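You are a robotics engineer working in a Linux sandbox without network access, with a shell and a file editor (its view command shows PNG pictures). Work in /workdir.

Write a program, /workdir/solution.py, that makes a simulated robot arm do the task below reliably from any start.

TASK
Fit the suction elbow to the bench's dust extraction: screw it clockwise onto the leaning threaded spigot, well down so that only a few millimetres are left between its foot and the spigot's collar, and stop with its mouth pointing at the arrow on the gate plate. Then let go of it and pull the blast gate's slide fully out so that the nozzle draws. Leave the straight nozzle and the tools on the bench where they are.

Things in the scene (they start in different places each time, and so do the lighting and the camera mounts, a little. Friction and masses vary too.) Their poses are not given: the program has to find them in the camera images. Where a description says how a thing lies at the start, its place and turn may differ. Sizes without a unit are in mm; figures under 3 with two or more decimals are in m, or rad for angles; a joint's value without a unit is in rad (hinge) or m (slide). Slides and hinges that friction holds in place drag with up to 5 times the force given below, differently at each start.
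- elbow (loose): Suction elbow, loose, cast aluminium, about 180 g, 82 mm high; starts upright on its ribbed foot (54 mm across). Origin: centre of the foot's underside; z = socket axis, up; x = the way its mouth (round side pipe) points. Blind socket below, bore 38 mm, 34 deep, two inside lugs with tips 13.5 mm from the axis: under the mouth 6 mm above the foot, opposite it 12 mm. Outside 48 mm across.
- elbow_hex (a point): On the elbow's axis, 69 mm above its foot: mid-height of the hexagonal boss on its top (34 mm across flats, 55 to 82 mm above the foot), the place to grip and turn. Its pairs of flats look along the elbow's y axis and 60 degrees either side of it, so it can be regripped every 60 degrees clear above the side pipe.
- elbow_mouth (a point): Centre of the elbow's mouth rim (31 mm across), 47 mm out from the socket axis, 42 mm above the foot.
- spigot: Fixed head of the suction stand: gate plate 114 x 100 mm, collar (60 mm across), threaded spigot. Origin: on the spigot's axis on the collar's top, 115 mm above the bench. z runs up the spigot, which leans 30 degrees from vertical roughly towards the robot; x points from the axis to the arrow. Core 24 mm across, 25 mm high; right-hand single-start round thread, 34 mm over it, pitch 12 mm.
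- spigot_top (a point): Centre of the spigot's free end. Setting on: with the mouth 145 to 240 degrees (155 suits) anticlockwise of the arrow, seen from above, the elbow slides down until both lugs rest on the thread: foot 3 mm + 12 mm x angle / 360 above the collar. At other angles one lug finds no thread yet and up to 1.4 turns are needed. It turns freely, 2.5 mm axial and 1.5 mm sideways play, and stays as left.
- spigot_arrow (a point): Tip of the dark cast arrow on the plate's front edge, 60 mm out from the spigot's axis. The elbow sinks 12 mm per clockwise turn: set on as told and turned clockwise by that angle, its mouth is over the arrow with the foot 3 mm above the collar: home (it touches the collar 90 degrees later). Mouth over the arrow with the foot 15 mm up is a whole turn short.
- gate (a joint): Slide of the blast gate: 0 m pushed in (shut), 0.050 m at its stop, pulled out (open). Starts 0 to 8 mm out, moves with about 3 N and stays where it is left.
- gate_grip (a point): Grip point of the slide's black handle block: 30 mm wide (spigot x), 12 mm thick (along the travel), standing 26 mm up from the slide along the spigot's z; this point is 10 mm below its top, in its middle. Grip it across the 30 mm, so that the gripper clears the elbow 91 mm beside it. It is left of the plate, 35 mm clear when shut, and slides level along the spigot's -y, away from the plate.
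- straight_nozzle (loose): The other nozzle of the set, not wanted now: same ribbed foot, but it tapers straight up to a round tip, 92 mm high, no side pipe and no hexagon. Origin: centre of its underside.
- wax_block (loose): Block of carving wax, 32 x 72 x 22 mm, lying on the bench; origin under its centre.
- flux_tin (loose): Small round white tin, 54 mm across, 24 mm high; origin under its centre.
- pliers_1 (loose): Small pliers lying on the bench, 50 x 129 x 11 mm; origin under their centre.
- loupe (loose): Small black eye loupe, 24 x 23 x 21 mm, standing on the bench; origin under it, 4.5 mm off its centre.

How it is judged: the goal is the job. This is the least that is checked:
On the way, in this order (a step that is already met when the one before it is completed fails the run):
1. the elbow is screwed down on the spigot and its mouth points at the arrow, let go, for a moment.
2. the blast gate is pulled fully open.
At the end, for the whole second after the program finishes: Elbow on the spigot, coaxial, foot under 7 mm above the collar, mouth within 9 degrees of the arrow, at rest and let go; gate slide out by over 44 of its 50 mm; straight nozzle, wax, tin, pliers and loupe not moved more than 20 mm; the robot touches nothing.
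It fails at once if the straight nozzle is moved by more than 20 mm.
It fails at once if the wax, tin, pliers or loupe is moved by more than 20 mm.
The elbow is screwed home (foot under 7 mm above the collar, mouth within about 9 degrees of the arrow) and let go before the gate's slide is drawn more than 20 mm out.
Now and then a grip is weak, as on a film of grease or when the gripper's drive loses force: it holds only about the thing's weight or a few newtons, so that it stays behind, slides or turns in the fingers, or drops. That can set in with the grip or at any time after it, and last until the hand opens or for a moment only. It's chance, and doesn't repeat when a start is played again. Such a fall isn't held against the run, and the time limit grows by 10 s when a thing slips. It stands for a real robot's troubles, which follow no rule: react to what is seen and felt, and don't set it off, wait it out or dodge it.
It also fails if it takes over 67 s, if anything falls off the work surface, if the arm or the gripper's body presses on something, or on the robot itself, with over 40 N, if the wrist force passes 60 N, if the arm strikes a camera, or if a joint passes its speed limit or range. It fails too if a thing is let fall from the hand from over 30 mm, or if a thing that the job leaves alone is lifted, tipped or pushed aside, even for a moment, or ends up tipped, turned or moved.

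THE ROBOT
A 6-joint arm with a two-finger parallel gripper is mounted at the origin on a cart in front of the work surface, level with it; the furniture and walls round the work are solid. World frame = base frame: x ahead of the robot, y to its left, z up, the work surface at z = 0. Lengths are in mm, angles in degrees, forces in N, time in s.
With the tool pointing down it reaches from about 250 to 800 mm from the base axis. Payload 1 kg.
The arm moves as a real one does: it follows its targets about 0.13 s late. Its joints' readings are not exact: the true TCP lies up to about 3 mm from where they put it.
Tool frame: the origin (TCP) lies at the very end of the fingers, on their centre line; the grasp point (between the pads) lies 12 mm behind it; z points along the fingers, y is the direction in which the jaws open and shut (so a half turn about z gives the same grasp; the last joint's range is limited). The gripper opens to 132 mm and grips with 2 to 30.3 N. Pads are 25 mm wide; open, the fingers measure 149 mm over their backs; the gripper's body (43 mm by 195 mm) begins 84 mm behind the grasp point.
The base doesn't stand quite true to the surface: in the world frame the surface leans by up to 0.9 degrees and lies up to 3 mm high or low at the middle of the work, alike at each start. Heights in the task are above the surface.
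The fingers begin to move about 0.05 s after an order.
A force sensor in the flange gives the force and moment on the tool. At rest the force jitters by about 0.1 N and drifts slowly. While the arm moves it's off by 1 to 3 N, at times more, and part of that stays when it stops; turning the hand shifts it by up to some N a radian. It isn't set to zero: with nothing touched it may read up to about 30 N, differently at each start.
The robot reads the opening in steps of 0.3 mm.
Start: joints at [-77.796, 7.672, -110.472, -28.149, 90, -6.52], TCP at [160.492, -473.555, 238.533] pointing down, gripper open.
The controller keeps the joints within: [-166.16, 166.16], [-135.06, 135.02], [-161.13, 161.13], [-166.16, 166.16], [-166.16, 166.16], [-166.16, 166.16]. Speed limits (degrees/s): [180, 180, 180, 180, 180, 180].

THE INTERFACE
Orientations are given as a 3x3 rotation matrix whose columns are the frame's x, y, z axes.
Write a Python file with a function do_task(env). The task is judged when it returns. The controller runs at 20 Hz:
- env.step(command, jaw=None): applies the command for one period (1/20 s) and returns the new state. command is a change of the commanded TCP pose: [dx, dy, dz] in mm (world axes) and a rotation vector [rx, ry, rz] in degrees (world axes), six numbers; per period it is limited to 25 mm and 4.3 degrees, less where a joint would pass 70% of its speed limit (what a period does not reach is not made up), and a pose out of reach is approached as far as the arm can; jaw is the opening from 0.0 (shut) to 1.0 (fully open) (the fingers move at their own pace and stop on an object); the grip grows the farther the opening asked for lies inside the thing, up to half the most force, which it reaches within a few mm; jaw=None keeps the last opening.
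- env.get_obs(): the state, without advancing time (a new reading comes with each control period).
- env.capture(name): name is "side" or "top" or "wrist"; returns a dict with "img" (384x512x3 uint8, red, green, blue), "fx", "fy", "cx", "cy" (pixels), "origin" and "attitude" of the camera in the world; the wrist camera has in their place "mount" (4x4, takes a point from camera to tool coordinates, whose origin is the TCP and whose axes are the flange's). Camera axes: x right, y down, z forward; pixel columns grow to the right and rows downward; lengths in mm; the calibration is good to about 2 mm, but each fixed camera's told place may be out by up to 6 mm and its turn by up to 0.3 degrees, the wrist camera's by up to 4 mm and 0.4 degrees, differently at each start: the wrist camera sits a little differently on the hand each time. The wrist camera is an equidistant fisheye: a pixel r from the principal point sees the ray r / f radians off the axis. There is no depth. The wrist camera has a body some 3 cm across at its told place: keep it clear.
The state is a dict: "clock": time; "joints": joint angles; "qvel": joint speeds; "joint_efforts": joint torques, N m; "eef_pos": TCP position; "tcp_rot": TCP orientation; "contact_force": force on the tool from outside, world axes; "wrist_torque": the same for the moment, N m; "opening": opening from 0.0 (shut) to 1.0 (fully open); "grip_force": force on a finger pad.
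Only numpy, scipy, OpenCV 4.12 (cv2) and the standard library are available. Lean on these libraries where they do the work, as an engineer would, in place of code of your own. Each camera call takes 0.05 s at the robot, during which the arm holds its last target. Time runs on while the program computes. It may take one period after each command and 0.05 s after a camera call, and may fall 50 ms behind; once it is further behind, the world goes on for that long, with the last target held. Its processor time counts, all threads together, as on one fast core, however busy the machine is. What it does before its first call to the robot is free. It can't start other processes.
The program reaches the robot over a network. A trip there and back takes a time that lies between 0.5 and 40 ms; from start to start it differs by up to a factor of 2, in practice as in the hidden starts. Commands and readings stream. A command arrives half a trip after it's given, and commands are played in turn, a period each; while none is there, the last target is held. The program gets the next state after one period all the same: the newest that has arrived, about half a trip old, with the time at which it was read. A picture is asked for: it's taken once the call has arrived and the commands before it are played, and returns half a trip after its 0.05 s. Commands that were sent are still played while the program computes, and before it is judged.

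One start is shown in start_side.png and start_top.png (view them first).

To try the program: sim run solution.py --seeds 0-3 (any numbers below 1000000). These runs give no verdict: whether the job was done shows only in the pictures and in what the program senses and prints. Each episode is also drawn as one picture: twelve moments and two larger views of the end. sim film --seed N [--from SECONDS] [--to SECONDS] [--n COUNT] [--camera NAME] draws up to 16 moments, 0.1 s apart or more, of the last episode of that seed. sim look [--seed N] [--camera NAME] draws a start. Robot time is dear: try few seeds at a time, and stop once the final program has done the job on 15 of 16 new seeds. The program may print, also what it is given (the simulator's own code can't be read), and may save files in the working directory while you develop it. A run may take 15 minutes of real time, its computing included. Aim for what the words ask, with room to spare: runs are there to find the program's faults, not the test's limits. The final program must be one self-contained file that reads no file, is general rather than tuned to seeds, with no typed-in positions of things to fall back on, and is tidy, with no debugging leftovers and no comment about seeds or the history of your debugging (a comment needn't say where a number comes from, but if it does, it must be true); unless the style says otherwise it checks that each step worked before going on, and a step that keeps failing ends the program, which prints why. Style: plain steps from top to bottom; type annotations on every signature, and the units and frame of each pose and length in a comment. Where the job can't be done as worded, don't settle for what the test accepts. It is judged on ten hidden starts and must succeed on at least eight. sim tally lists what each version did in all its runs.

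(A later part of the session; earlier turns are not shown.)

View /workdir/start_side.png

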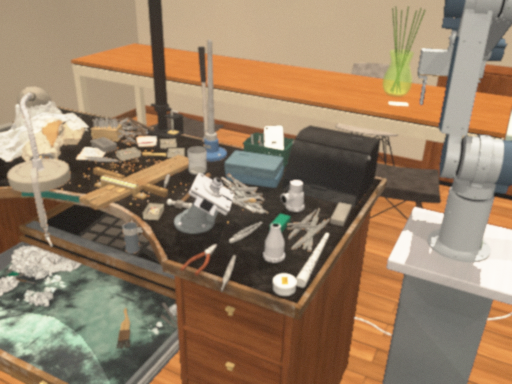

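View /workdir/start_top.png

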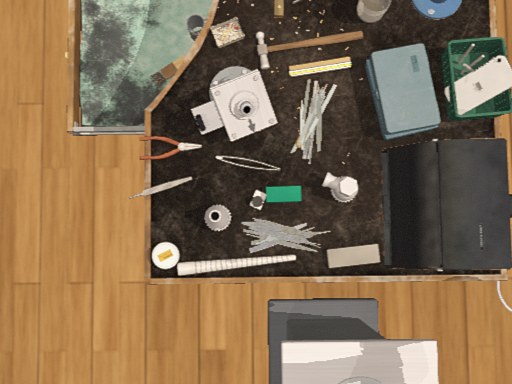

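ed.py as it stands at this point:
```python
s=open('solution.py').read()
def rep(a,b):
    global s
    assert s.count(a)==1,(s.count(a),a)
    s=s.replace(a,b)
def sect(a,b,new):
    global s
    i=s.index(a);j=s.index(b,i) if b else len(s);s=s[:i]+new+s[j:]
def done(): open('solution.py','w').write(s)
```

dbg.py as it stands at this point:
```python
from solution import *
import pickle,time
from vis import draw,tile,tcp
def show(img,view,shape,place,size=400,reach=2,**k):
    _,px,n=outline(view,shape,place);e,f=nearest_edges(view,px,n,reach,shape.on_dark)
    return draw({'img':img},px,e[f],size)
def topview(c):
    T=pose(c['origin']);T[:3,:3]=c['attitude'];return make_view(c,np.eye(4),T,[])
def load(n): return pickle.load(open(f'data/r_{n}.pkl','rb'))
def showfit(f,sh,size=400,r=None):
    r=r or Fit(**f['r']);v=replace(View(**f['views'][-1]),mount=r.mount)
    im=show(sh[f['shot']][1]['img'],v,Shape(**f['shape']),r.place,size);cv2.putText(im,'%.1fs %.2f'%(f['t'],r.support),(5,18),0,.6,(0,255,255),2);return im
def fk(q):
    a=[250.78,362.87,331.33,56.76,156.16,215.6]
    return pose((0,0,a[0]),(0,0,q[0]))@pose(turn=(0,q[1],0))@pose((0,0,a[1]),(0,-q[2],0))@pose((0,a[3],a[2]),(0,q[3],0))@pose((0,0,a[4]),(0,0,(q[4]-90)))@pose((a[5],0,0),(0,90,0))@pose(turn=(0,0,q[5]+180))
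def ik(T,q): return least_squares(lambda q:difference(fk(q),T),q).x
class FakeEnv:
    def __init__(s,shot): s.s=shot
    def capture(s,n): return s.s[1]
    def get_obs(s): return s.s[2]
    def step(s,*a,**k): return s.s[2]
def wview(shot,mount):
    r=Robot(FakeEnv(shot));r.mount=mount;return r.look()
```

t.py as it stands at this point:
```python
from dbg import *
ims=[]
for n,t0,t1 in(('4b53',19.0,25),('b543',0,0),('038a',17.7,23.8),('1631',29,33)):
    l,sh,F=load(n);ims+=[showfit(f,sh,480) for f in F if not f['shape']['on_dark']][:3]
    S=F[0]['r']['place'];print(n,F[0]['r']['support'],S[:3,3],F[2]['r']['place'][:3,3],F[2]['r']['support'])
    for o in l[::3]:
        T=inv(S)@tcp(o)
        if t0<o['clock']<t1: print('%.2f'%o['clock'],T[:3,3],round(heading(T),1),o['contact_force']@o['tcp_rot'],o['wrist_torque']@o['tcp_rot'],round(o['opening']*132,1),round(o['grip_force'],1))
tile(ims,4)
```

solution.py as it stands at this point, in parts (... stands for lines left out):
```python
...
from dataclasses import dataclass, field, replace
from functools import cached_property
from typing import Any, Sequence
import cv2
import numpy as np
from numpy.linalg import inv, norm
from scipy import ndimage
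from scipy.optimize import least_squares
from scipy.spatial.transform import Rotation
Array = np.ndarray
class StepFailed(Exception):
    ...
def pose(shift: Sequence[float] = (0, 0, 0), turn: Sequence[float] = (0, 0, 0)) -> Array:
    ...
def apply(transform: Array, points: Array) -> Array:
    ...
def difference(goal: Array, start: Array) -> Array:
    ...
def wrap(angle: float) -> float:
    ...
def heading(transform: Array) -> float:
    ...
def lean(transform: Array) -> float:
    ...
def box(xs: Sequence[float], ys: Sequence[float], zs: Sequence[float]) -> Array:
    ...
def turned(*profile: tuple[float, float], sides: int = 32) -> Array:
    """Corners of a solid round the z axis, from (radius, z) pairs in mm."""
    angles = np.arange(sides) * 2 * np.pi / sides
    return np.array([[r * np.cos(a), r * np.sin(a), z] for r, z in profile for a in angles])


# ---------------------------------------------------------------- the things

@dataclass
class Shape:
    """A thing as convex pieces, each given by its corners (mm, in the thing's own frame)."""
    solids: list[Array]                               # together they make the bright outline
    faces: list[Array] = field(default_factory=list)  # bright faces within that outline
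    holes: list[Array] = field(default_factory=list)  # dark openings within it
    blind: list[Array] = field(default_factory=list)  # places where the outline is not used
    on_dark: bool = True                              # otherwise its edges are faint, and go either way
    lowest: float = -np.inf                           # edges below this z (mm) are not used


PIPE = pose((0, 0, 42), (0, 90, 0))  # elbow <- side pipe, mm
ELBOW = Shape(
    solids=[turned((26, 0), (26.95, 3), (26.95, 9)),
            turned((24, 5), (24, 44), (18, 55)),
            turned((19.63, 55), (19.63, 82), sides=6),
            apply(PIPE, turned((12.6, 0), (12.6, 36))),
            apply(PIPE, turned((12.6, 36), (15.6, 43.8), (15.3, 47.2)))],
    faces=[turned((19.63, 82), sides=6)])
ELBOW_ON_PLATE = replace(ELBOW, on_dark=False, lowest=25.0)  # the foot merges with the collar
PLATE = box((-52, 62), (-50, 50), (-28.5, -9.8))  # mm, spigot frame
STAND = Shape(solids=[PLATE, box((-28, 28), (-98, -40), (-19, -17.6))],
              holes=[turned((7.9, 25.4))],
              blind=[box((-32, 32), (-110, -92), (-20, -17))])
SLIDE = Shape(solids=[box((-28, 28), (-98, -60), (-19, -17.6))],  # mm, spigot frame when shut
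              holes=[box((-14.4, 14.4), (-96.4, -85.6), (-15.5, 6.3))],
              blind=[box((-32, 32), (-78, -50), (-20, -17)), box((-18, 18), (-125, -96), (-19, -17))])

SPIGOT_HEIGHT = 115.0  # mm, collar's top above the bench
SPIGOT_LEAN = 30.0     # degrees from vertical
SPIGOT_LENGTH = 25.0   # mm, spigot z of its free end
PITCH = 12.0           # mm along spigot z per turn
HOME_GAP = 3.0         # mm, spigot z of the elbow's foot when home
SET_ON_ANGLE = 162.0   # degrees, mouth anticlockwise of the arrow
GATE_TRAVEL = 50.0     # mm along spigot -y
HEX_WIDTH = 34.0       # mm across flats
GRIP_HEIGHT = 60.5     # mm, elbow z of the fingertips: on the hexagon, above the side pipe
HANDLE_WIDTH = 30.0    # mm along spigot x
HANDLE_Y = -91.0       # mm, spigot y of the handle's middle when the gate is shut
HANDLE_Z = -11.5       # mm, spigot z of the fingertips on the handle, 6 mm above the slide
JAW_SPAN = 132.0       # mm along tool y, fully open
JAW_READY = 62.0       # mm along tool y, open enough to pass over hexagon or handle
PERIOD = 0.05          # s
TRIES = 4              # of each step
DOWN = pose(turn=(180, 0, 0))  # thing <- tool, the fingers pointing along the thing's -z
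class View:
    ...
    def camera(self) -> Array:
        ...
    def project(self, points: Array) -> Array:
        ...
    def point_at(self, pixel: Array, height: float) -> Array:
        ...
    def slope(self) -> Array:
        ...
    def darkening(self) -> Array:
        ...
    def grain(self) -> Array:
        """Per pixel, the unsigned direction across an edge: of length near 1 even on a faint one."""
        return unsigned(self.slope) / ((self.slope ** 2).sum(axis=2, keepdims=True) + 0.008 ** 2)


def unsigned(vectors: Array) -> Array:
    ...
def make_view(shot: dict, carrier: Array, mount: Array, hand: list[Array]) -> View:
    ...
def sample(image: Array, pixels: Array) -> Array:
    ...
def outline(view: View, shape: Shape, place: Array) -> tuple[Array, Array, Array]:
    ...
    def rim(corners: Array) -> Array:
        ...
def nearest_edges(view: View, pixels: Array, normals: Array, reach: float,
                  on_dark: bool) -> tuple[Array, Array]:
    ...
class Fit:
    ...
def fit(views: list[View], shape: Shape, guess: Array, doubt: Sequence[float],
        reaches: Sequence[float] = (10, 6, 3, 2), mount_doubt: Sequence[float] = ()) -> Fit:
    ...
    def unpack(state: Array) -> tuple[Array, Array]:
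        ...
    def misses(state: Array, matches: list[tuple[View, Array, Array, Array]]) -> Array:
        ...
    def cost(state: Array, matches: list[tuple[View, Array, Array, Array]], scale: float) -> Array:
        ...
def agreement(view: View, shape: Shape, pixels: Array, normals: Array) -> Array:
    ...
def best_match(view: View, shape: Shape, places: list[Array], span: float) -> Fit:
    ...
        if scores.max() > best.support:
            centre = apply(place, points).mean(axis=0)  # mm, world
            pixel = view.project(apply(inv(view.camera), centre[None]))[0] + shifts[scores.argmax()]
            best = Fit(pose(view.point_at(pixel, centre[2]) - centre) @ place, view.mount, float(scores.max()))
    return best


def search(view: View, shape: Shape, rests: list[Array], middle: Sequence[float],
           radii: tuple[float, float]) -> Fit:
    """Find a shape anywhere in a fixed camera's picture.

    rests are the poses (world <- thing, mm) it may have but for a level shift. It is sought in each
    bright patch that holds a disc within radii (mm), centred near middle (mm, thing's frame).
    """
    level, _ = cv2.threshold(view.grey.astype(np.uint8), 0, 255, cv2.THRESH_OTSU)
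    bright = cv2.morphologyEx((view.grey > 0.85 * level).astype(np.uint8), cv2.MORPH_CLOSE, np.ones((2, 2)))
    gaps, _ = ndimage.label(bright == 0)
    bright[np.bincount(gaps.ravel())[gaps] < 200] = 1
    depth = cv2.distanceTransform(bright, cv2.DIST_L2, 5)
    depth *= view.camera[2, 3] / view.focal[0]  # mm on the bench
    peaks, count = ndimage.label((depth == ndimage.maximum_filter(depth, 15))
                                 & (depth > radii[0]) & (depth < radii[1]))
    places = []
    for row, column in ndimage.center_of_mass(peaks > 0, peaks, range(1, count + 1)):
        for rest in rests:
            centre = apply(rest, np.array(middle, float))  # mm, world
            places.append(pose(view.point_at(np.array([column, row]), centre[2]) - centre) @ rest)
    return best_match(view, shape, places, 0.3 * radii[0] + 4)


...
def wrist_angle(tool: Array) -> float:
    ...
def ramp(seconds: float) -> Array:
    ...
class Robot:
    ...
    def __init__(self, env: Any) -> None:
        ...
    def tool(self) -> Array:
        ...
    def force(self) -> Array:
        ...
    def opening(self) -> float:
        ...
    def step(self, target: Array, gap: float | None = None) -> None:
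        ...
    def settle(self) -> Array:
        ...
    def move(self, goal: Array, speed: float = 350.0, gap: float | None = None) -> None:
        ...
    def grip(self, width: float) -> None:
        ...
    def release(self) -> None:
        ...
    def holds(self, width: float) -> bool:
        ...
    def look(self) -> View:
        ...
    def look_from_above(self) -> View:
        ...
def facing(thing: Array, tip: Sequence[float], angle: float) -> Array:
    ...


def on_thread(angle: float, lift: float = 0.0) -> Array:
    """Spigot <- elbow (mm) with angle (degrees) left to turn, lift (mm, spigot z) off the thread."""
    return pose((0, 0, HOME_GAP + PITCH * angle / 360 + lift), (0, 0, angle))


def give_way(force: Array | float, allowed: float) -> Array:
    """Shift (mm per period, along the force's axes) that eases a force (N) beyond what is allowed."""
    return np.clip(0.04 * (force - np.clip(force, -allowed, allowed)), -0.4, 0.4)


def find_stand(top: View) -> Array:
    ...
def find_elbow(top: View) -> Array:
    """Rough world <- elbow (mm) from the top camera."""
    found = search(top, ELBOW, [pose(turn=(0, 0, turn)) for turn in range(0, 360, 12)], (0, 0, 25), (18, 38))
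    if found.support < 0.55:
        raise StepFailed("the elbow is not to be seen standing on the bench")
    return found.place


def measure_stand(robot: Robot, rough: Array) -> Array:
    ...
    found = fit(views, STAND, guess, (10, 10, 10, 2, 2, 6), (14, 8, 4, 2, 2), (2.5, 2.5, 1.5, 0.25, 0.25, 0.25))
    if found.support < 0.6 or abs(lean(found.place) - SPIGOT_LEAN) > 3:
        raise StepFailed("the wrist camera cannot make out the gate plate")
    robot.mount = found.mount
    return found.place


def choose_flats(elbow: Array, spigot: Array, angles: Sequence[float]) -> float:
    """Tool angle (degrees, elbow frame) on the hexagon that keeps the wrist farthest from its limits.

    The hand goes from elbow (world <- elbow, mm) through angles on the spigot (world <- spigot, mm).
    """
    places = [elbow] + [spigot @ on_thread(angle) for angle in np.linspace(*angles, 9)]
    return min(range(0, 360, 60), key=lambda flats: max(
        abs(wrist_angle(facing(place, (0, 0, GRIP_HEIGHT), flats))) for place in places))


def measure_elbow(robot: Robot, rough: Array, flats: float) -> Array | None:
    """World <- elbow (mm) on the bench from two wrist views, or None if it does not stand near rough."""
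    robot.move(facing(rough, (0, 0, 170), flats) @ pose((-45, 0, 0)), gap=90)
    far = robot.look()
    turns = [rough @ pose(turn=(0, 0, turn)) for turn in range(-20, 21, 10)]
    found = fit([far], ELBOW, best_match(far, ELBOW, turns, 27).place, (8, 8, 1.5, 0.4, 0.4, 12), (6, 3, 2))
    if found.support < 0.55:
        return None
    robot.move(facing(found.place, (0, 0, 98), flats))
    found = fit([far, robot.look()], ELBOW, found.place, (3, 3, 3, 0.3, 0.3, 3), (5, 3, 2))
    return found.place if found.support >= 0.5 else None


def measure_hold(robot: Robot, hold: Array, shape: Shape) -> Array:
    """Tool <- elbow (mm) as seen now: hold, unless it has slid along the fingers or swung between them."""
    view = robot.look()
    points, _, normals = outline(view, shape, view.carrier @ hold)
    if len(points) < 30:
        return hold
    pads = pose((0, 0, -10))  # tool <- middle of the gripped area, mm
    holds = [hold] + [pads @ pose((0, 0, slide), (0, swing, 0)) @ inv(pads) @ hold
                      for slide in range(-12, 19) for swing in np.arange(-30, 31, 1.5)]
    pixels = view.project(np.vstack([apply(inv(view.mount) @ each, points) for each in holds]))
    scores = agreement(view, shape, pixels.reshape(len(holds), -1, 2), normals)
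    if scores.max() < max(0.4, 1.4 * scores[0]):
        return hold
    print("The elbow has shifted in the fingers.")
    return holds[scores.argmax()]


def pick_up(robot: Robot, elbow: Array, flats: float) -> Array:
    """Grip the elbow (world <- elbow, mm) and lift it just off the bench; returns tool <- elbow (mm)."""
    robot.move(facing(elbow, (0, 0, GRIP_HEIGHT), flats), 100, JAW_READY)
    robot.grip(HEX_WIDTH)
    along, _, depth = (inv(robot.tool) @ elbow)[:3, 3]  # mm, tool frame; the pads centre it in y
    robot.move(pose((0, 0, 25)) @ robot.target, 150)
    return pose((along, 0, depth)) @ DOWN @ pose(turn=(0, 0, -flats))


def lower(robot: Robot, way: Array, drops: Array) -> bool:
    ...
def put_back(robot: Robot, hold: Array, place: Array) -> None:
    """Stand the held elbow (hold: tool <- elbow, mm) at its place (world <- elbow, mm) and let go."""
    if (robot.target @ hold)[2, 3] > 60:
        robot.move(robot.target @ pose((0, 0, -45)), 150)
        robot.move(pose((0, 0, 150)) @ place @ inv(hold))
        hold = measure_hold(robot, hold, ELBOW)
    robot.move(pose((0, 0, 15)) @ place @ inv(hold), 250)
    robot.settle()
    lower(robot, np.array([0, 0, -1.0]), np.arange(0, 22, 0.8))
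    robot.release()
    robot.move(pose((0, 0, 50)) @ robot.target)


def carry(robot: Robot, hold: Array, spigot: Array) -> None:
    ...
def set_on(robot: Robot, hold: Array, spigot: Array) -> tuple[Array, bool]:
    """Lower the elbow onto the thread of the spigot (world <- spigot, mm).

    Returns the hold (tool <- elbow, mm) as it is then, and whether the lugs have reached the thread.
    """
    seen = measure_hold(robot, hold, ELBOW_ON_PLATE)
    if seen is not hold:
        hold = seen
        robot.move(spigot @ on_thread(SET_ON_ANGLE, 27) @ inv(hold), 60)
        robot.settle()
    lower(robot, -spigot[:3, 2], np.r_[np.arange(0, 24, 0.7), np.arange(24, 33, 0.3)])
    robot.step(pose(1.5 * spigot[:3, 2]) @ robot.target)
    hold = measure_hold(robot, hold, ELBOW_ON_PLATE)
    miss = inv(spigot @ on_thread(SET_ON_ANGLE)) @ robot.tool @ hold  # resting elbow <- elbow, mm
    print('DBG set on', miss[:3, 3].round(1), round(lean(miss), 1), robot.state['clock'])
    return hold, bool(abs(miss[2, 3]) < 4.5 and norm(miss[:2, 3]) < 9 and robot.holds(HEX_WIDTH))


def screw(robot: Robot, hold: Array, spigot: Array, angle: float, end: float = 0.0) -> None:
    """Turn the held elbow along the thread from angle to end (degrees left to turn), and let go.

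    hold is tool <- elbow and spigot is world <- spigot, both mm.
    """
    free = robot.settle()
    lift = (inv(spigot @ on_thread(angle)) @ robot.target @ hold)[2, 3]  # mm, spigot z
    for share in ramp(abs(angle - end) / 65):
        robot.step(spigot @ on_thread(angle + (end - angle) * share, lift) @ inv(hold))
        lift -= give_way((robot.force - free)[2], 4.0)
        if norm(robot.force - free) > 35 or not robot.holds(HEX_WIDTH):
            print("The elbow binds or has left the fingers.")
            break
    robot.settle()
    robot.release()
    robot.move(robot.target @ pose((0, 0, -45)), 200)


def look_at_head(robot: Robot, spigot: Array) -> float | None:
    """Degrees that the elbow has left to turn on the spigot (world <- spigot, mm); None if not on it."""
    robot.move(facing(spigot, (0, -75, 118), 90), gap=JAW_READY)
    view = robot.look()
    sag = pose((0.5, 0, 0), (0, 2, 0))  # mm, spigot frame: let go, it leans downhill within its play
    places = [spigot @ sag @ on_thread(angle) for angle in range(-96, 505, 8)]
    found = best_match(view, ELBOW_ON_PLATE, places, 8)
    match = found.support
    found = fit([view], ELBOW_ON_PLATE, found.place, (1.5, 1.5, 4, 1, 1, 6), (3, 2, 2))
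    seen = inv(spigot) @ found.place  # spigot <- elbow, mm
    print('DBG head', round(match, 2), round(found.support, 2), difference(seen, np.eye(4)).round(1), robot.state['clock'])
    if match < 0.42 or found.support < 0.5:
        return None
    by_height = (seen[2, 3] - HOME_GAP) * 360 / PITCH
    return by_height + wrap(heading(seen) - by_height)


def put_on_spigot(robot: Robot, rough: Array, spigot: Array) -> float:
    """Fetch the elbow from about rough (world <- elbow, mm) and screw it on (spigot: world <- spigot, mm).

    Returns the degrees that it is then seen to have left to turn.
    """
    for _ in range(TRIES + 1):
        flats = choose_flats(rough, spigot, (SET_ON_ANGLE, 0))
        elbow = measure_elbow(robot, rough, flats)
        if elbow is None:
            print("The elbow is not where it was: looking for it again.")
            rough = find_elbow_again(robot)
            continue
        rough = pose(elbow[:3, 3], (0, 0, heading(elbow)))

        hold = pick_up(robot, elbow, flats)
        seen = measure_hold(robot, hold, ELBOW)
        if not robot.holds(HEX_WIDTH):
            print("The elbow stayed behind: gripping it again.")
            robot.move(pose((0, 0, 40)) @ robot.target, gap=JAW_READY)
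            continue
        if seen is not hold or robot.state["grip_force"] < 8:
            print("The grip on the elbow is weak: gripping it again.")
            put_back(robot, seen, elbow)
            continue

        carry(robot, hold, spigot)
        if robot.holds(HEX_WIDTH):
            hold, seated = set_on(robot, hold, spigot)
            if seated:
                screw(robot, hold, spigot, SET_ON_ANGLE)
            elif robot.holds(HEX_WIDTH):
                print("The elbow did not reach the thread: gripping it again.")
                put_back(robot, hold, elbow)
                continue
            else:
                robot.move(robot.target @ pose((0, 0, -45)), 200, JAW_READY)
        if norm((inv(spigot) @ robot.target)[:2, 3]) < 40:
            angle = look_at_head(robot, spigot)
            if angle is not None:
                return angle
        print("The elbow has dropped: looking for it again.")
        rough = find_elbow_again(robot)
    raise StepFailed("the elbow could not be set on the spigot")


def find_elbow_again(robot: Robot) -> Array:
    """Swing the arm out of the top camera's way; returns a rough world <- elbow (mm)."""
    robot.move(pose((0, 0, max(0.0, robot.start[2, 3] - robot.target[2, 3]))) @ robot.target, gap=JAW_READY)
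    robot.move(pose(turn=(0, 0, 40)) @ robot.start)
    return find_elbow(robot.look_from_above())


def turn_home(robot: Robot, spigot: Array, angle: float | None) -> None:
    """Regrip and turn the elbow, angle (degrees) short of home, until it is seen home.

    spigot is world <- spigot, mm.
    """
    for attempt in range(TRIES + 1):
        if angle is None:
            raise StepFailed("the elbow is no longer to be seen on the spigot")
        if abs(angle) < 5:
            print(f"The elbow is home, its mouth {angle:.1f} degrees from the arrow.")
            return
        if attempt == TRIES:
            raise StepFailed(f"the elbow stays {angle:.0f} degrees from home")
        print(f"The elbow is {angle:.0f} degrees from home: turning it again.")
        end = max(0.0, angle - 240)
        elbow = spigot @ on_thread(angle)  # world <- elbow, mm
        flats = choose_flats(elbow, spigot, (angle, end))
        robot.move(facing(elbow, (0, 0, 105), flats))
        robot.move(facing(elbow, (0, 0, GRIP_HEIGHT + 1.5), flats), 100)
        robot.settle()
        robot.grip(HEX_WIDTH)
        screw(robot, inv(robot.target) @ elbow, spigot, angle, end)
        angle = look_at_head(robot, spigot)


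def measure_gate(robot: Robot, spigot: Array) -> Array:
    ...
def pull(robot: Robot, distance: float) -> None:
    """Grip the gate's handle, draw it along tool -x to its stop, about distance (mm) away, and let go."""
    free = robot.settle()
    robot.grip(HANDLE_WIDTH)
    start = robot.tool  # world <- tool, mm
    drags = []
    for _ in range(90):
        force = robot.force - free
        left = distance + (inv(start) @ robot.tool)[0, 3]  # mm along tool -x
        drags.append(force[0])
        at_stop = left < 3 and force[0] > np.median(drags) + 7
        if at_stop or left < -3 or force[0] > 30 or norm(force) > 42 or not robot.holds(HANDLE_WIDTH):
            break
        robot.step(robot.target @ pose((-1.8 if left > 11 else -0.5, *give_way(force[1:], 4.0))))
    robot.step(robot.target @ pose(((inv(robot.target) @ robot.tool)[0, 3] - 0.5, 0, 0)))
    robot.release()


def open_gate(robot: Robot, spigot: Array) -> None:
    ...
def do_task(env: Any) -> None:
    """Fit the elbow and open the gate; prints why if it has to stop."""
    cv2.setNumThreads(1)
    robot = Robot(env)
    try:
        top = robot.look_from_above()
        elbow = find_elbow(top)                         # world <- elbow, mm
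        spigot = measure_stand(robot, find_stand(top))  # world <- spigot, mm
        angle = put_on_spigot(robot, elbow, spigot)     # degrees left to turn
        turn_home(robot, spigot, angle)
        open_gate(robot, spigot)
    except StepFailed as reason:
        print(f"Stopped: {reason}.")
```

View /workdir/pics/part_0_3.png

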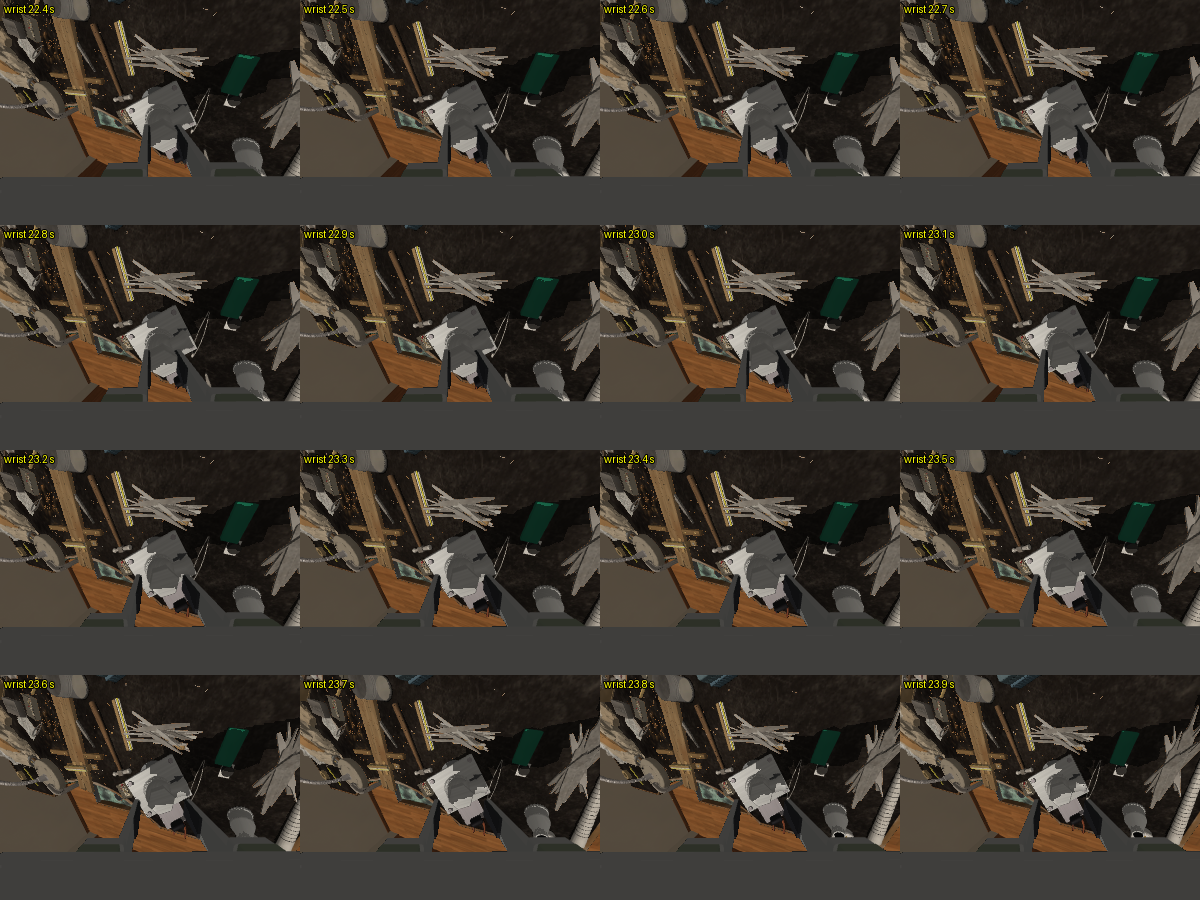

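```bash
cd /workdir; python3 - <<'E'
from ed import *
rep("GRIP_HEIGHT = 60.5","GRIP_HEIGHT = 63.5")
rep("GRIP_HEIGHT + 1.5","GRIP_HEIGHT")
rep("faces=[turned((19.63, 82), sides=6)]","faces=[turned((19.4, 82), sides=6)]")
rep("        return unsigned(self.slope) / ((self.slope ** 2).sum(axis=2, keepdims=True) + 0.008 ** 2)\n",
'''        size = norm(self.slope, axis=2) + 1e-6
        sharpness = np.clip(size / (cv2.GaussianBlur(size, (0, 0), 2.5) + 0.003) * 2 - 1.4, 0, 1)
        return unsigned(self.slope) * (sharpness / size ** 2)[..., None]
''')
rep("def search(",'''def vote(views: list[View], shape: Shape, place: Array, changes: Array) -> Array:
    """Agreement of the views with a place (world <- thing) after each change (poses, mm, thing's frame)."""
    scores = np.zeros(len(changes))
    for view in views:
        points, _, normals = outline(view, shape, place)
        if len(points) >= 30:
            seen = inv(view.camera) @ place @ changes  # camera <- thing
            moved = points @ seen[:, :3, :3].transpose(0, 2, 1) + seen[:, None, :3, 3]
            pixels = view.project(moved.reshape(-1, 3)).reshape(len(changes), -1, 2)
            scores += agreement(view, shape, pixels, normals) / len(views)
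    return scores


def search(''')
sect("    view = robot.look()\n    points, _, normals","def pick_up",'''    pads = inv(hold) @ pose((0, 0, -9))  # elbow <- middle of the gripped area, mm
    slips = np.array([np.eye(4)] + [pads @ pose((0, 0, slide), (0, swing, 0)) @ inv(pads)
                                    for slide in range(-12, 19) for swing in np.arange(-30, 31, 1.5)])
    view = robot.look()
    scores = vote([view], shape, view.carrier @ hold, slips)
    unmoved = best_match(view, shape, [view.carrier @ hold], 2).support
    print('DBG hold', scores[0].round(2), round(unmoved, 2), scores.max().round(2), difference(inv(pads) @ slips[scores.argmax()] @ pads, np.eye(4))[[2, 4]].round(1))
    if scores.max() < max(0.3, 1.3 * unmoved, 1.3 * scores[0]):
        return hold
    print("The elbow has shifted in the fingers.")
    return hold @ slips[scores.argmax()]


''')
rep("    robot.step(pose(1.5 * spigot[:3, 2]) @ robot.target)\n","    robot.stop_pushing(2)\n")
rep("    robot.step(robot.target @ pose(((inv(robot.target) @ robot.tool)[0, 3] - 0.5, 0, 0)))\n","    robot.stop_pushing(0)\n")
rep("    def grip(",'''    def stop_pushing(self, axis: int) -> None:
        """Take the target back to where the tool is, along one tool axis."""
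        self.step(self.target @ pose(np.eye(3)[axis] * (inv(self.target) @ self.tool)[axis, 3]))

    def grip(''')
rep("angle: float, end: float = 0.0) -> None:","free: Array, angle: float, end: float) -> None:")
rep("    hold is tool <- elbow and spigot is world <- spigot, both mm.\n    \"\"\"\n    free = robot.settle()\n","    hold is tool <- elbow and spigot is world <- spigot, both mm; free is the force (N, tool axes)\n    that is read with nothing pushing on the hand.\n    \"\"\"\n")
rep("robot.target @ hold)[2, 3]  # mm, spigot z","robot.target @ hold)[2, 3] + 0.5  # mm, spigot z")
rep("            hold, seated = set_on","            free = robot.settle()\n            hold, seated = set_on")
rep("screw(robot, hold, spigot, SET_ON_ANGLE)","screw(robot, hold, spigot, free, SET_ON_ANGLE, 0)")
rep("        robot.settle()\n        robot.grip(HEX_WIDTH)\n        screw(robot, inv(robot.target) @ elbow, spigot, angle, end)","        free = robot.settle()\n        robot.grip(HEX_WIDTH)\n        screw(robot, inv(robot.target) @ elbow, spigot, free, angle, end)")
sect("def look_at_head","def put_on_spigot",'''def fit_on_spigot(views: list[View], spigot: Array) -> Fit:
    """The elbow as seen on the thread of the spigot (world <- spigot, mm), leaning within its play."""
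    def play(tilts: Array, lifts: Sequence[float], turns: Sequence[float]) -> Array:
        return np.array([pose((0, 0, 5 + lift), (roll, pitch, turn)) @ pose((0, 0, -5))
                         for roll in tilts for pitch in tilts for lift in lifts for turn in turns])

    def best_of(places: list[Array], changes: Array) -> list[Fit]:
        votes = [(place, vote(views, ELBOW_ON_PLATE, place, changes)) for place in places]
        fits = [Fit(place @ changes[scores.argmax()], views[0].mount, scores.max()) for place, scores in votes]
        return sorted(fits, key=lambda each: -each.support)

    coarse = best_of([spigot @ on_thread(angle) for angle in range(-96, 241, 6)],
                     play(np.arange(-4.8, 5, 1.2), [0], [0]))
    fine = best_of([each.place for each in coarse[:5]],
                   play(np.arange(-1.2, 1.3, 0.6), [-3, -1.5, 0, 1.5, 3], [-2, 0, 2]))
    print('DBG', [(round(each.support, 2), round(heading(inv(spigot) @ each.place))) for each in fine])
    return fit(views, ELBOW_ON_PLATE, fine[0].place, (1, 1, 2, 1, 1, 3), (2, 1.5))


def look_at_head(robot: Robot, spigot: Array) -> float | None:
    """Degrees that the elbow has left to turn on the spigot (world <- spigot, mm); None if not on it."""
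    views = [robot.look()]
    robot.move(facing(spigot, (0, -75, 112), 90))
    found = fit_on_spigot(views + [robot.look()], spigot)
    seen = inv(spigot) @ found.place  # spigot <- elbow, mm
    angle = 75 + wrap(heading(seen) - 75)
    print('DBG head', round(found.support, 2), difference(seen, np.eye(4)).round(1), robot.state['clock'])
    on_it = found.support > 0.4 and abs(seen[2, 3] - on_thread(angle)[2, 3]) < PITCH / 2
    return angle if on_it else None


''')
rep("    robot.move(robot.target @ pose((0, 0, -45)), 200)\n","    robot.move(robot.target @ pose((0, 0, -45)), 200, 90)\n")
rep("round(each.support, 2)","round(float(each.support), 2)")
done()
E
cat > t.py <<'E'
from dbg import *
ims=[]
for n in('c617','a7e8'):
    l,sh,F=load(n);S=F[0]['r']['place'];m=F[0]['r']['mount']
    for I in((-5,-3),(-4,-3)):
        V=[wview(sh[i],m) for i in I];t=time.process_time();f=fit_on_spigot(V,S);print(time.process_time()-t,f.support,difference(inv(S)@f.place,np.eye(4)))
        ims+=[show(sh[i][1]['img'],v,ELBOW_ON_PLATE,f.place,400) for i,v in zip(I,V)]
    f=fit_on_spigot([wview(sh[i],m) for i in(2,4)],S);print('empty',f.support)
tile(ims,4)
E
python3 t.py
```

View /workdir/m.png

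```text
DBG [(0.61, 0), (0.5, -60), (0.48, 4), (0.47, -4), (0.44, -64)]
0.3262757599999999 0.7462962962962963 [ 1.93 -0.59  1.51  0.31  1.37  0.01]
DBG [(0.58, 0), (0.53, -60), (0.48, -64), (0.48, -4), (0.47, 4)]
0.29658403 0.7575187969924813 [ 2.34 -0.52  0.59  0.26  1.18 -0.14]
DBG [(0.14, 0), (0.1, -96), (0.1, -14), (0.09, -16), (0.09, -74)]
empty 0.18864774624373956
DBG [(0.64, -12), (0.47, -8), (0.44, -74), (0.42, -76), (0.4, -68)]
0.31517624999999994 0.6567944250871081 [  1.35  -0.69   3.54  -5.99   2.11 -12.17]
DBG [(0.55, -12), (0.43, -76), (0.43, -74), (0.41, -68), (0.35, -82)]
0.2827107 0.7177914110429447 [  1.67  -0.22   2.82  -5.72   1.89 -12.25]
DBG [(0.14, -2), (0.11, -4), (0.11, 4), (0.11, -12), (0.08, -48)]
empty 0.18699186991869918
```

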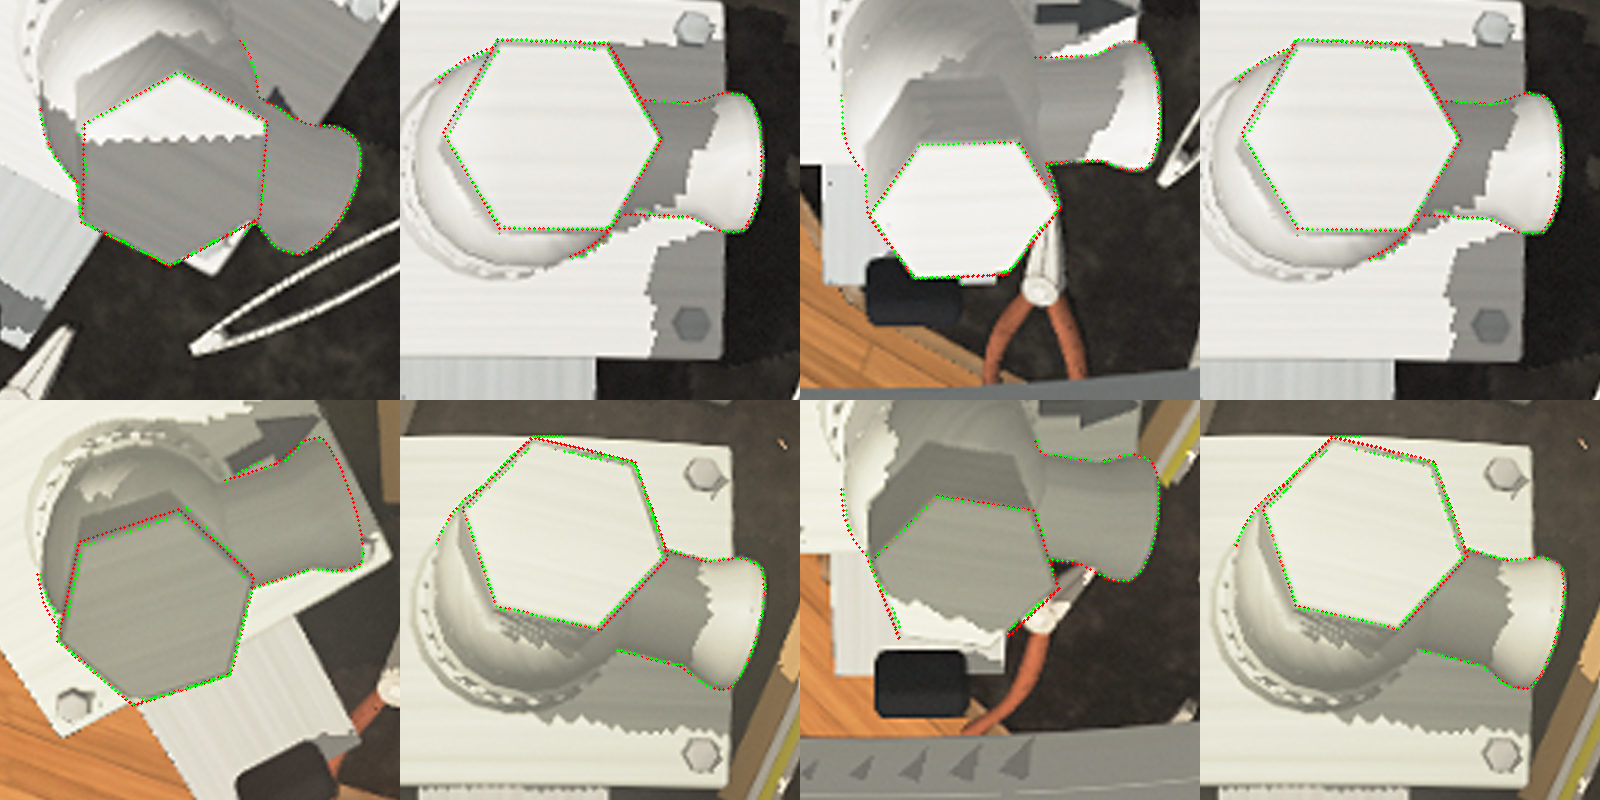

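```bash
cd /workdir; python3 - <<'E'
from ed import *
rep("PLATE = box","PIPE_ON_PLATE = Shape(solids=ELBOW.solids[3:], blind=ELBOW.solids[1:3], on_dark=False)\nPLATE = box")
sect("    print('DBG', [(round","def look_at_head",'''    for each in fine:  # the hexagon fits every 60 degrees: the side pipe decides
        each.support += vote(views, PIPE_ON_PLATE, each.place, np.eye(4)[None])[0]
    print('DBG', [(round(float(each.support), 2), round(heading(inv(spigot) @ each.place))) for each in fine])
    guess = max(fine, key=lambda each: each.support).place
    return fit(views, ELBOW_ON_PLATE, guess, (1, 1, 2, 1, 1, 3), (2, 1.5))


''')
rep("np.arange(-4.8, 5, 1.2)","np.arange(-6.5, 7, 1.3)")
rep("coarse[:5]","coarse[:6]")
sect("def choose_flats","def measure_elbow",'''def choose_flats(elbow: Array, spigot: Array, angles: Sequence[float], choices: Sequence[float]) -> float:
    """The first tool angle among choices (degrees, elbow frame) that keeps the wrist within its range.

    The hand goes from elbow (world <- elbow, mm) through angles on the spigot (world <- spigot, mm).
    """
    places = [elbow] + [spigot @ on_thread(angle) for angle in np.linspace(*angles, 9)]
    for flats in choices:
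        if all(abs(wrist_angle(facing(place, (0, 0, GRIP_HEIGHT), flats))) < 152 for place in places):
            return flats
    raise StepFailed("no grip on the hexagon is within the wrist's range")


''')
rep("        flats = choose_flats(rough, spigot, (SET_ON_ANGLE, 0))\n","        flats = choose_flats(rough, spigot, (SET_ON_ANGLE, 0), (120, 60))  # from 60 it rocks when let go\n")
rep("choose_flats(elbow, spigot, (angle, end))","choose_flats(elbow, spigot, (angle, 0), (180, 120, 60, 240))")
rep("        end = max(0.0, angle - 240)\n","")
rep("free, angle, end)","free, angle)")
rep("free, SET_ON_ANGLE, 0)","free, SET_ON_ANGLE)")
rep("angle: float, end: float) -> None:","angle: float) -> None:")
rep("Turn the held elbow along the thread from angle to end (degrees left to turn), and let go.","Turn the held elbow, angle (degrees) short of home, along the thread to home, and let go.")
rep("abs(angle - end) / 65","abs(angle - RUN_ON) / 65")
rep("(end - angle) * share","(RUN_ON - angle) * share")
rep("GATE_TRAVEL = ","RUN_ON = 2.0           # degrees that the elbow turns on by itself as it settles on the thread\nGATE_TRAVEL = ")
rep('''-> float | None:
    """Degrees that the elbow has left to turn on the spigot (world <- spigot, mm); None if not on it."""''','''-> Array | None:
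    """Spigot <- elbow (mm) from two wrist views, or None if it is not on the spigot (world <- spigot, mm)."""''')
rep("    angle = 75 + wrap(heading(seen) - 75)\n","")
rep("on_thread(angle)[2, 3]) < PITCH / 2\n    return angle if","on_thread(turn_left(seen))[2, 3]) < PITCH / 2\n    return seen if")
rep("def give_way",'''def turn_left(seat: Array) -> float:
    """Degrees that an elbow on the thread (spigot <- elbow, mm) has left to turn, from -105 to 255."""
    return 75 + wrap(heading(seat) - 75)


def give_way''')
rep("rough: Array, spigot: Array) -> float:","rough: Array, spigot: Array) -> Array:")
rep("Returns the degrees that it is then seen to have left to turn.","Returns how it is then seen to sit: spigot <- elbow, mm.")
rep('''            angle = look_at_head(robot, spigot)
            if angle is not None:
                return angle''','''            seat = look_at_head(robot, spigot)
            if seat is not None:
                return seat''')
sect("def turn_home","        elbow = spigot @ on_thread(angle)",'''def turn_home(robot: Robot, spigot: Array, seat: Array | None) -> None:
    """Regrip and turn the elbow until it is seen home and straight.

    spigot is world <- spigot and seat is spigot <- elbow as last seen, both mm.
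    """
    for attempt in range(TRIES + 1):
        if seat is None:
            raise StepFailed("the elbow is no longer to be seen on the spigot")
        angle = turn_left(seat)
        report = f"{angle:.1f} degrees from the arrow, {seat[2, 3]:.1f} mm up, leaning {lean(seat):.1f} degrees"
        if abs(angle) < min(5 + attempt, 7) and lean(seat) < min(4 + attempt, 6):
            print(f"The elbow is home: {report}.")
            return
        if attempt == TRIES:
            raise StepFailed(f"the elbow stays {report}")
        print(f"The elbow is {report}: turning it again.")
''')
rep("        angle = look_at_head(robot, spigot)\n","        seat = look_at_head(robot, spigot)\n")
rep("angle = put_on_spigot(robot, elbow, spigot)     # degrees left to turn\n        turn_home(robot, spigot, angle)","seat = put_on_spigot(robot, elbow, spigot)      # spigot <- elbow, mm\n        turn_home(robot, spigot, seat)")
rep('''on the bench")
    return found.place''','''on the bench")
    return fit([top], ELBOW, found.place, (3, 3, 0.1, 0.1, 0.1, 8), (3, 2)).place''')
done()
E
cat solution.py rec.py > dev.py; sim run dev.py --seeds 1-6 | grep -v drawn
```

```text
seed 1: ran (36.85 s, 1.32 s of it while the program computed)
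  peaks (forces smoothed over 0.04 s; joint_speed as a share of its limit): {'wrist_N': 20.3, 'joint_speed': 0.51}
  printed:
    DBG hold 0.67 0.72 0.67 [0. 0.]
    DBG hold 0.97 0.97 0.97 [0.  1.5]
    DBG hold 0.97 0.97 0.98 [0.  1.5]
    DBG set on [ 1.5 -0.5 -2.6] 0.1 21.45
    DBG [(1.23, -2), (1.08, -4), (0.45, -64), (0.46, -62), (0.47, 56), (0.62, -10)]
    DBG head 0.64 [ 1.2  0.4  2.4 -0.6  0.6 -2.5] 28.0667
    The elbow is home: -2.5 degrees from the arrow, 2.4 mm up, leaning 0.9 degrees.
    The gate is open by 50.3 mm.
    saved /workdir/data/r_ba4e.pkl t 35.4667
seed 2: ran (37.13 s, 1.02 s of it while the program computed)
  peaks (forces smoothed over 0.04 s; joint_speed as a share of its limit): {'wrist_N': 21.47, 'joint_speed': 0.55}
  printed:
    DBG hold 0.72 0.75 0.72 [0. 0.]
    DBG hold 0.92 0.92 0.92 [0. 0.]
    DBG hold 0.84 0.85 0.84 [0. 0.]
    DBG set on [ 1.6  0.2 -1.6] 0.3 22.0667
    DBG [(0.97, -2), (0.67, -4), (0.38, -62), (0.4, 56), (0.39, -64), (0.49, -10)]
    DBG head 0.55 [ 0.9  0.7  1.7 -0.9  1.4 -2.2] 28.2333
    The elbow is home: -2.2 degrees from the arrow, 1.7 mm up, leaning 1.6 degrees.
    The gate is open by 50.2 mm.
    saved /workdir/data/r_bafc.pkl t 35.7583
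seed 3: ran (36.11 s, 1.17 s of it while the program computed)
  peaks (forces smoothed over 0.04 s; joint_speed as a share of its limit): {'wrist_N': 17.59, 'joint_speed': 0.49}
  printed:
    DBG hold 0.63 0.73 0.63 [0. 0.]
    DBG hold 0.88 0.91 0.89 [0.  1.5]
    DBG hold 0.86 0.92 0.86 [0.  1.5]
    DBG set on [ 1.6 -0.1 -2.3] 0.2 20.6167
    DBG [(0.99, -2), (1.13, -4), (0.49, -62), (0.48, -64), (0.49, 58), (0.47, 56)]
    DBG head 0.61 [ 1.3  0.3  2.8 -0.4  0.5 -2.8] 27.325
    The elbow is home: -2.8 degrees from the arrow, 2.8 mm up, leaning 0.6 degrees.
    The gate is open by 50.7 mm.
    saved /workdir/data/r_155a.pkl t 34.7333
seed 4: ran (36.09 s, 1.41 s of it while the program computed)
  peaks (forces smoothed over 0.04 s; joint_speed as a share of its limit): {'wrist_N': 15.83, 'joint_speed': 0.53}
  printed:
    DBG hold 0.72 0.74 0.72 [0. 0.]
    DBG hold 0.97 0.97 0.97 [0. 0.]
    DBG hold 0.96 0.96 0.96 [0.  1.5]
    DBG set on [ 1.4 -0.2 -1.7] 0.1 20.7833
    DBG [(1.25, 4), (1.23, 2), (0.46, 62), (0.47, -56), (0.4, -58), (0.42, -64)]
    DBG head 0.74 [ 1.8  1.4  2.3  0.6 -0.3  2.2] 27.4
    The elbow is home: 2.2 degrees from the arrow, 2.3 mm up, leaning 0.7 degrees.
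    The gate is open by 50.3 mm.
    saved /workdir/data/r_aace.pkl t 34.725
seed 5: ran (37.63 s, 1.23 s of it while the program computed)
  peaks (forces smoothed over 0.04 s; joint_speed as a share of its limit): {'wrist_N': 25.56, 'joint_speed': 0.53}
  printed:
    DBG hold 0.75 0.76 0.75 [0. 0.]
    DBG hold 0.96 0.96 0.97 [0.  1.5]
    DBG hold 0.96 0.96 0.97 [0.  1.5]
    DBG set on [ 1.6 -0.1 -1.9] 0.2 22.0917
    DBG [(1.34, -2), (0.97, -4), (0.47, -62), (0.68, 4), (0.46, 60), (0.43, -64)]
    DBG head 0.67 [ 0.7  0.4  3.1  0.2  1.3 -1.3] 28.7083
    The elbow is home: -1.3 degrees from the arrow, 3.1 mm up, leaning 1.3 degrees.
    The gate is open by 50.1 mm.
    saved /workdir/data/r_2d8e.pkl t 36.2667
seed 6: ran (36.07 s, 0.97 s of it while the program computed)
  peaks (forces smoothed over 0.04 s; joint_speed as a share of its limit): {'wrist_N': 22.92, 'joint_speed': 0.52}
  printed:
    DBG hold 0.74 0.76 0.74 [0. 0.]
    DBG hold 0.93 0.93 0.95 [0.  1.5]
    DBG hold 0.96 0.98 0.97 [0.  1.5]
    DBG set on [ 1.6 -0.  -2.3] 0.2 20.9417
    DBG [(1.35, 2), (1.37, 4), (0.55, -56), (0.52, -58), (0.45, 62), (0.71, -4)]
    DBG head 0.73 [ 1.6  1.7  2.7  0.3 -0.4  2.6] 27.45
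    The elbow is home: 2.6 degrees from the arrow, 2.7 mm up, leaning 0.5 degrees.
    The gate is open by 50.5 mm.
    saved /workdir/data/r_1da3.pkl t 34.7
6 run
```

```bash
cd /workdir; cat > inj.py <<'E'

_f={'n':None,'done':False}
_orig=globals()[FAULT[0]]
def _hook(*a,**k):
    if not _f['done']: _f['n']=0;_f['done']=True
    return _orig(*a,**k)
globals()[FAULT[0]]=_hook
_step=_Rec.step
def _s(s,c,jaw=None):
    if jaw is not None: s.want=jaw
    if _f['n'] is not None:
        _f['n']+=1
        if _f['n']>FAULT[1]:
            if _f['n']==FAULT[1]+1: print('INJECT',FAULT,s.e.get_obs()['clock'])
            if s.want*132>45 or _f['n']>FAULT[1]+FAULT[3]: _f['n']=None;jaw=s.want
            else: jaw=max(s.want,FAULT[2]/132)
    return _step(s,c,jaw)
_Rec.step=_s
E
cat > inj.sh <<'E'
(cat solution.py rec.py; echo "FAULT=$2"; cat inj.py) > devf.py; sim run devf.py --seeds $1 | grep -v -e 'DBG \[' -e '1 run'
E
python3 - <<'E'
from ed import *
rep("abs(miss[2, 3]) < 4.5","-5.5 < miss[2, 3] < 2.5")
rep("np.arange(24, 33, 0.3)","np.arange(24, 34, 0.3)")
done()
E
bash inj.sh 7 "('pick_up',25,34.0,999)"; bash inj.sh 8 "('carry',7,38,999)"; bash inj.sh 9 "('screw',20,42,999)"; bash inj.sh 10 "('pull',30,36,4)";  bash inj.sh 11 "('set_on',22,38,5)"; bash inj.sh 12 "('carry',26,38,5)"
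```

```text
seed 7: ran (51.5 s, 1.5 s of it while the program computed)
  peaks (forces smoothed over 0.04 s; joint_speed as a share of its limit): {'wrist_N': 20.37, 'joint_speed': 0.48}
  printed:
    INJECT ('pick_up', 25, 34.0, 999) 11.875
    DBG hold 0.67 0.75 0.67 [0. 0.]
    The grip on the elbow is weak: gripping it again.
    DBG hold 0.66 0.75 0.67 [-1.  0.]
    DBG hold 0.84 0.84 0.92 [0.  1.5]
    DBG hold 0.83 0.87 0.93 [-1.   1.5]
    DBG set on [ 1.5 -0.  -1.5] 0.2 28.4
    DBG head 0.75 [1.5 1.5 2.1 7.3 0.9 3. ] 34.6667
    The elbow is 3.1 degrees from the arrow, 2.1 mm up, leaning 7.4 degrees: turning it again.
    DBG head 0.72 [1.5 0.3 2.3 1.1 0.4 2.3] 42.7167
    The elbow is home: 2.3 degrees from the arrow, 2.3 mm up, leaning 1.2 degrees.
    The gate is open by 50.3 mm.
    saved /workdir/data/r_22aa.pkl t 50.125
seed 7 drawn, picture: /workdir/pics/film_15_7.png
seed 8: ran (52.3 s, 2.25 s of it while the program computed)
  peaks (forces smoothed over 0.04 s; joint_speed as a share of its limit): {'wrist_N': 3.3, 'joint_speed': 0.52}
  printed:
    DBG hold 0.71 0.72 0.71 [0. 0.]
    INJECT ('carry', 7, 38, 999) 15.6
    DBG hold -0.01 0.06 0.14 [-3.  28.5]
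    DBG hold -0.04 0.0 0.13 [ -8.  -10.5]
    DBG set on [ 0.4 -0.3 -5.6] 0.1 21.8083
    The elbow did not reach the thread: gripping it again.
    DBG hold -0.06 0.0 0.06 [ 18. -21.]
    The elbow is not where it was: looking for it again.
    The elbow is not where it was: looking for it again.
    The elbow is not where it was: looking for it again.
    The elbow is not where it was: looking for it again.
    Stopped: the elbow could not be set on the spigot.
    saved /workdir/data/r_fac1.pkl t 50.9833
seed 8 drawn, picture: /workdir/pics/film_16_8.png
seed 9: ran (57.1 s, 2.68 s of it while the program computed)
  peaks (forces smoothed over 0.04 s; joint_speed as a share of its limit): {'wrist_N': 4.82, 'joint_speed': 0.47}
  printed:
    DBG hold 0.4 0.51 0.5 [-3.  0.]
    DBG hold 0.92 0.92 0.97 [0.  1.5]
    DBG hold 0.93 0.93 0.98 [0.  1.5]
    DBG set on [ 1.5  0.1 -1.3] 0.2 20.6667
    INJECT ('screw', 20, 42, 999) 21.6667
    The elbow binds or has left the fingers.
    DBG head 0.28 [ 1.2  0.3  2.  -0.7 -6.3 21. ] 26.8
    The elbow has dropped: looking for it again.
    The elbow is not where it was: looking for it again.
    The elbow is not where it was: looking for it again.
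    The elbow is not where it was: looking for it again.
    The elbow is not where it was: looking for it again.
    Stopped: the elbow could not be set on the spigot.
    saved /workdir/data/r_3186.pkl t 55.7917
seed 9 drawn, picture: /workdir/pics/film_17_9.png
seed 10: ran (41.83 s, 1.1 s of it while the program computed)
  peaks (forces smoothed over 0.04 s; joint_speed as a share of its limit): {'wrist_N': 19.3, 'joint_speed': 0.52}
  printed:
    DBG hold 0.6 0.68 0.6 [0. 0.]
    DBG hold 0.95 0.95 0.95 [0.  1.5]
    DBG hold 0.94 0.96 0.94 [0.  1.5]
    DBG set on [ 1.8  0.1 -2.7] 0.2 20.9917
    DBG head 0.68 [ 1.3  0.2  1.9 -0.5  0.9 -3.4] 27.6083
    The elbow is home: -3.4 degrees from the arrow, 1.9 mm up, leaning 1.1 degrees.
    INJECT ('pull', 30, 36, 4) 31.3333
    The gate is only 39 mm open: pulling it again.
    The gate is open by 50.6 mm.
    saved /workdir/data/r_bc5e.pkl t 40.45
seed 10 drawn, picture: /workdir/pics/film_18_10.png
seed 11: ran (34.06 s, 1.12 s of it while the program computed)
  peaks (forces smoothed over 0.04 s; joint_speed as a share of its limit): {'wrist_N': 21.64, 'joint_speed': 0.48}
  printed:
    DBG hold 0.47 0.58 0.47 [0. 0.]
    DBG hold 0.82 0.86 0.82 [0.  1.5]
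    INJECT ('set_on', 22, 38, 5) 17.8917
    DBG hold -0.08 0.0 0.79 [15.   1.5]
    The elbow has shifted in the fingers.
    DBG set on [-0.4  1.5 -1.6] 1.7 19.1583
    DBG head 0.75 [2.  0.4 0.9 2.6 0.7 1.7] 25.35
    The elbow is home: 1.7 degrees from the arrow, 0.9 mm up, leaning 2.7 degrees.
    The gate is open by 50.1 mm.
    saved /workdir/data/r_9e5e.pkl t 32.7
seed 11 drawn, picture: /workdir/pics/film_19_11.png
seed 12: ran (49.65 s, 3.67 s of it while the program computed)
  peaks (forces smoothed over 0.04 s; joint_speed as a share of its limit): {'wrist_N': 3.49, 'joint_speed': 0.51}
  printed:
    DBG hold 0.73 0.76 0.73 [0. 0.]
    INJECT ('carry', 26, 38, 5) 14.9333
    DBG head 0.32 [   1.    -1.1    7.2    7.    -1.9 -143.1] 20.15
    The elbow has dropped: looking for it again.
    The elbow is not where it was: looking for it again.
    The elbow is not where it was: looking for it again.
    The elbow is not where it was: looking for it again.
    The elbow is not where it was: looking for it again.
    Stopped: the elbow could not be set on the spigot.
    saved /workdir/data/r_2b2f.pkl t 48.3417
seed 12 drawn, picture: /workdir/pics/film_20_12.png
```

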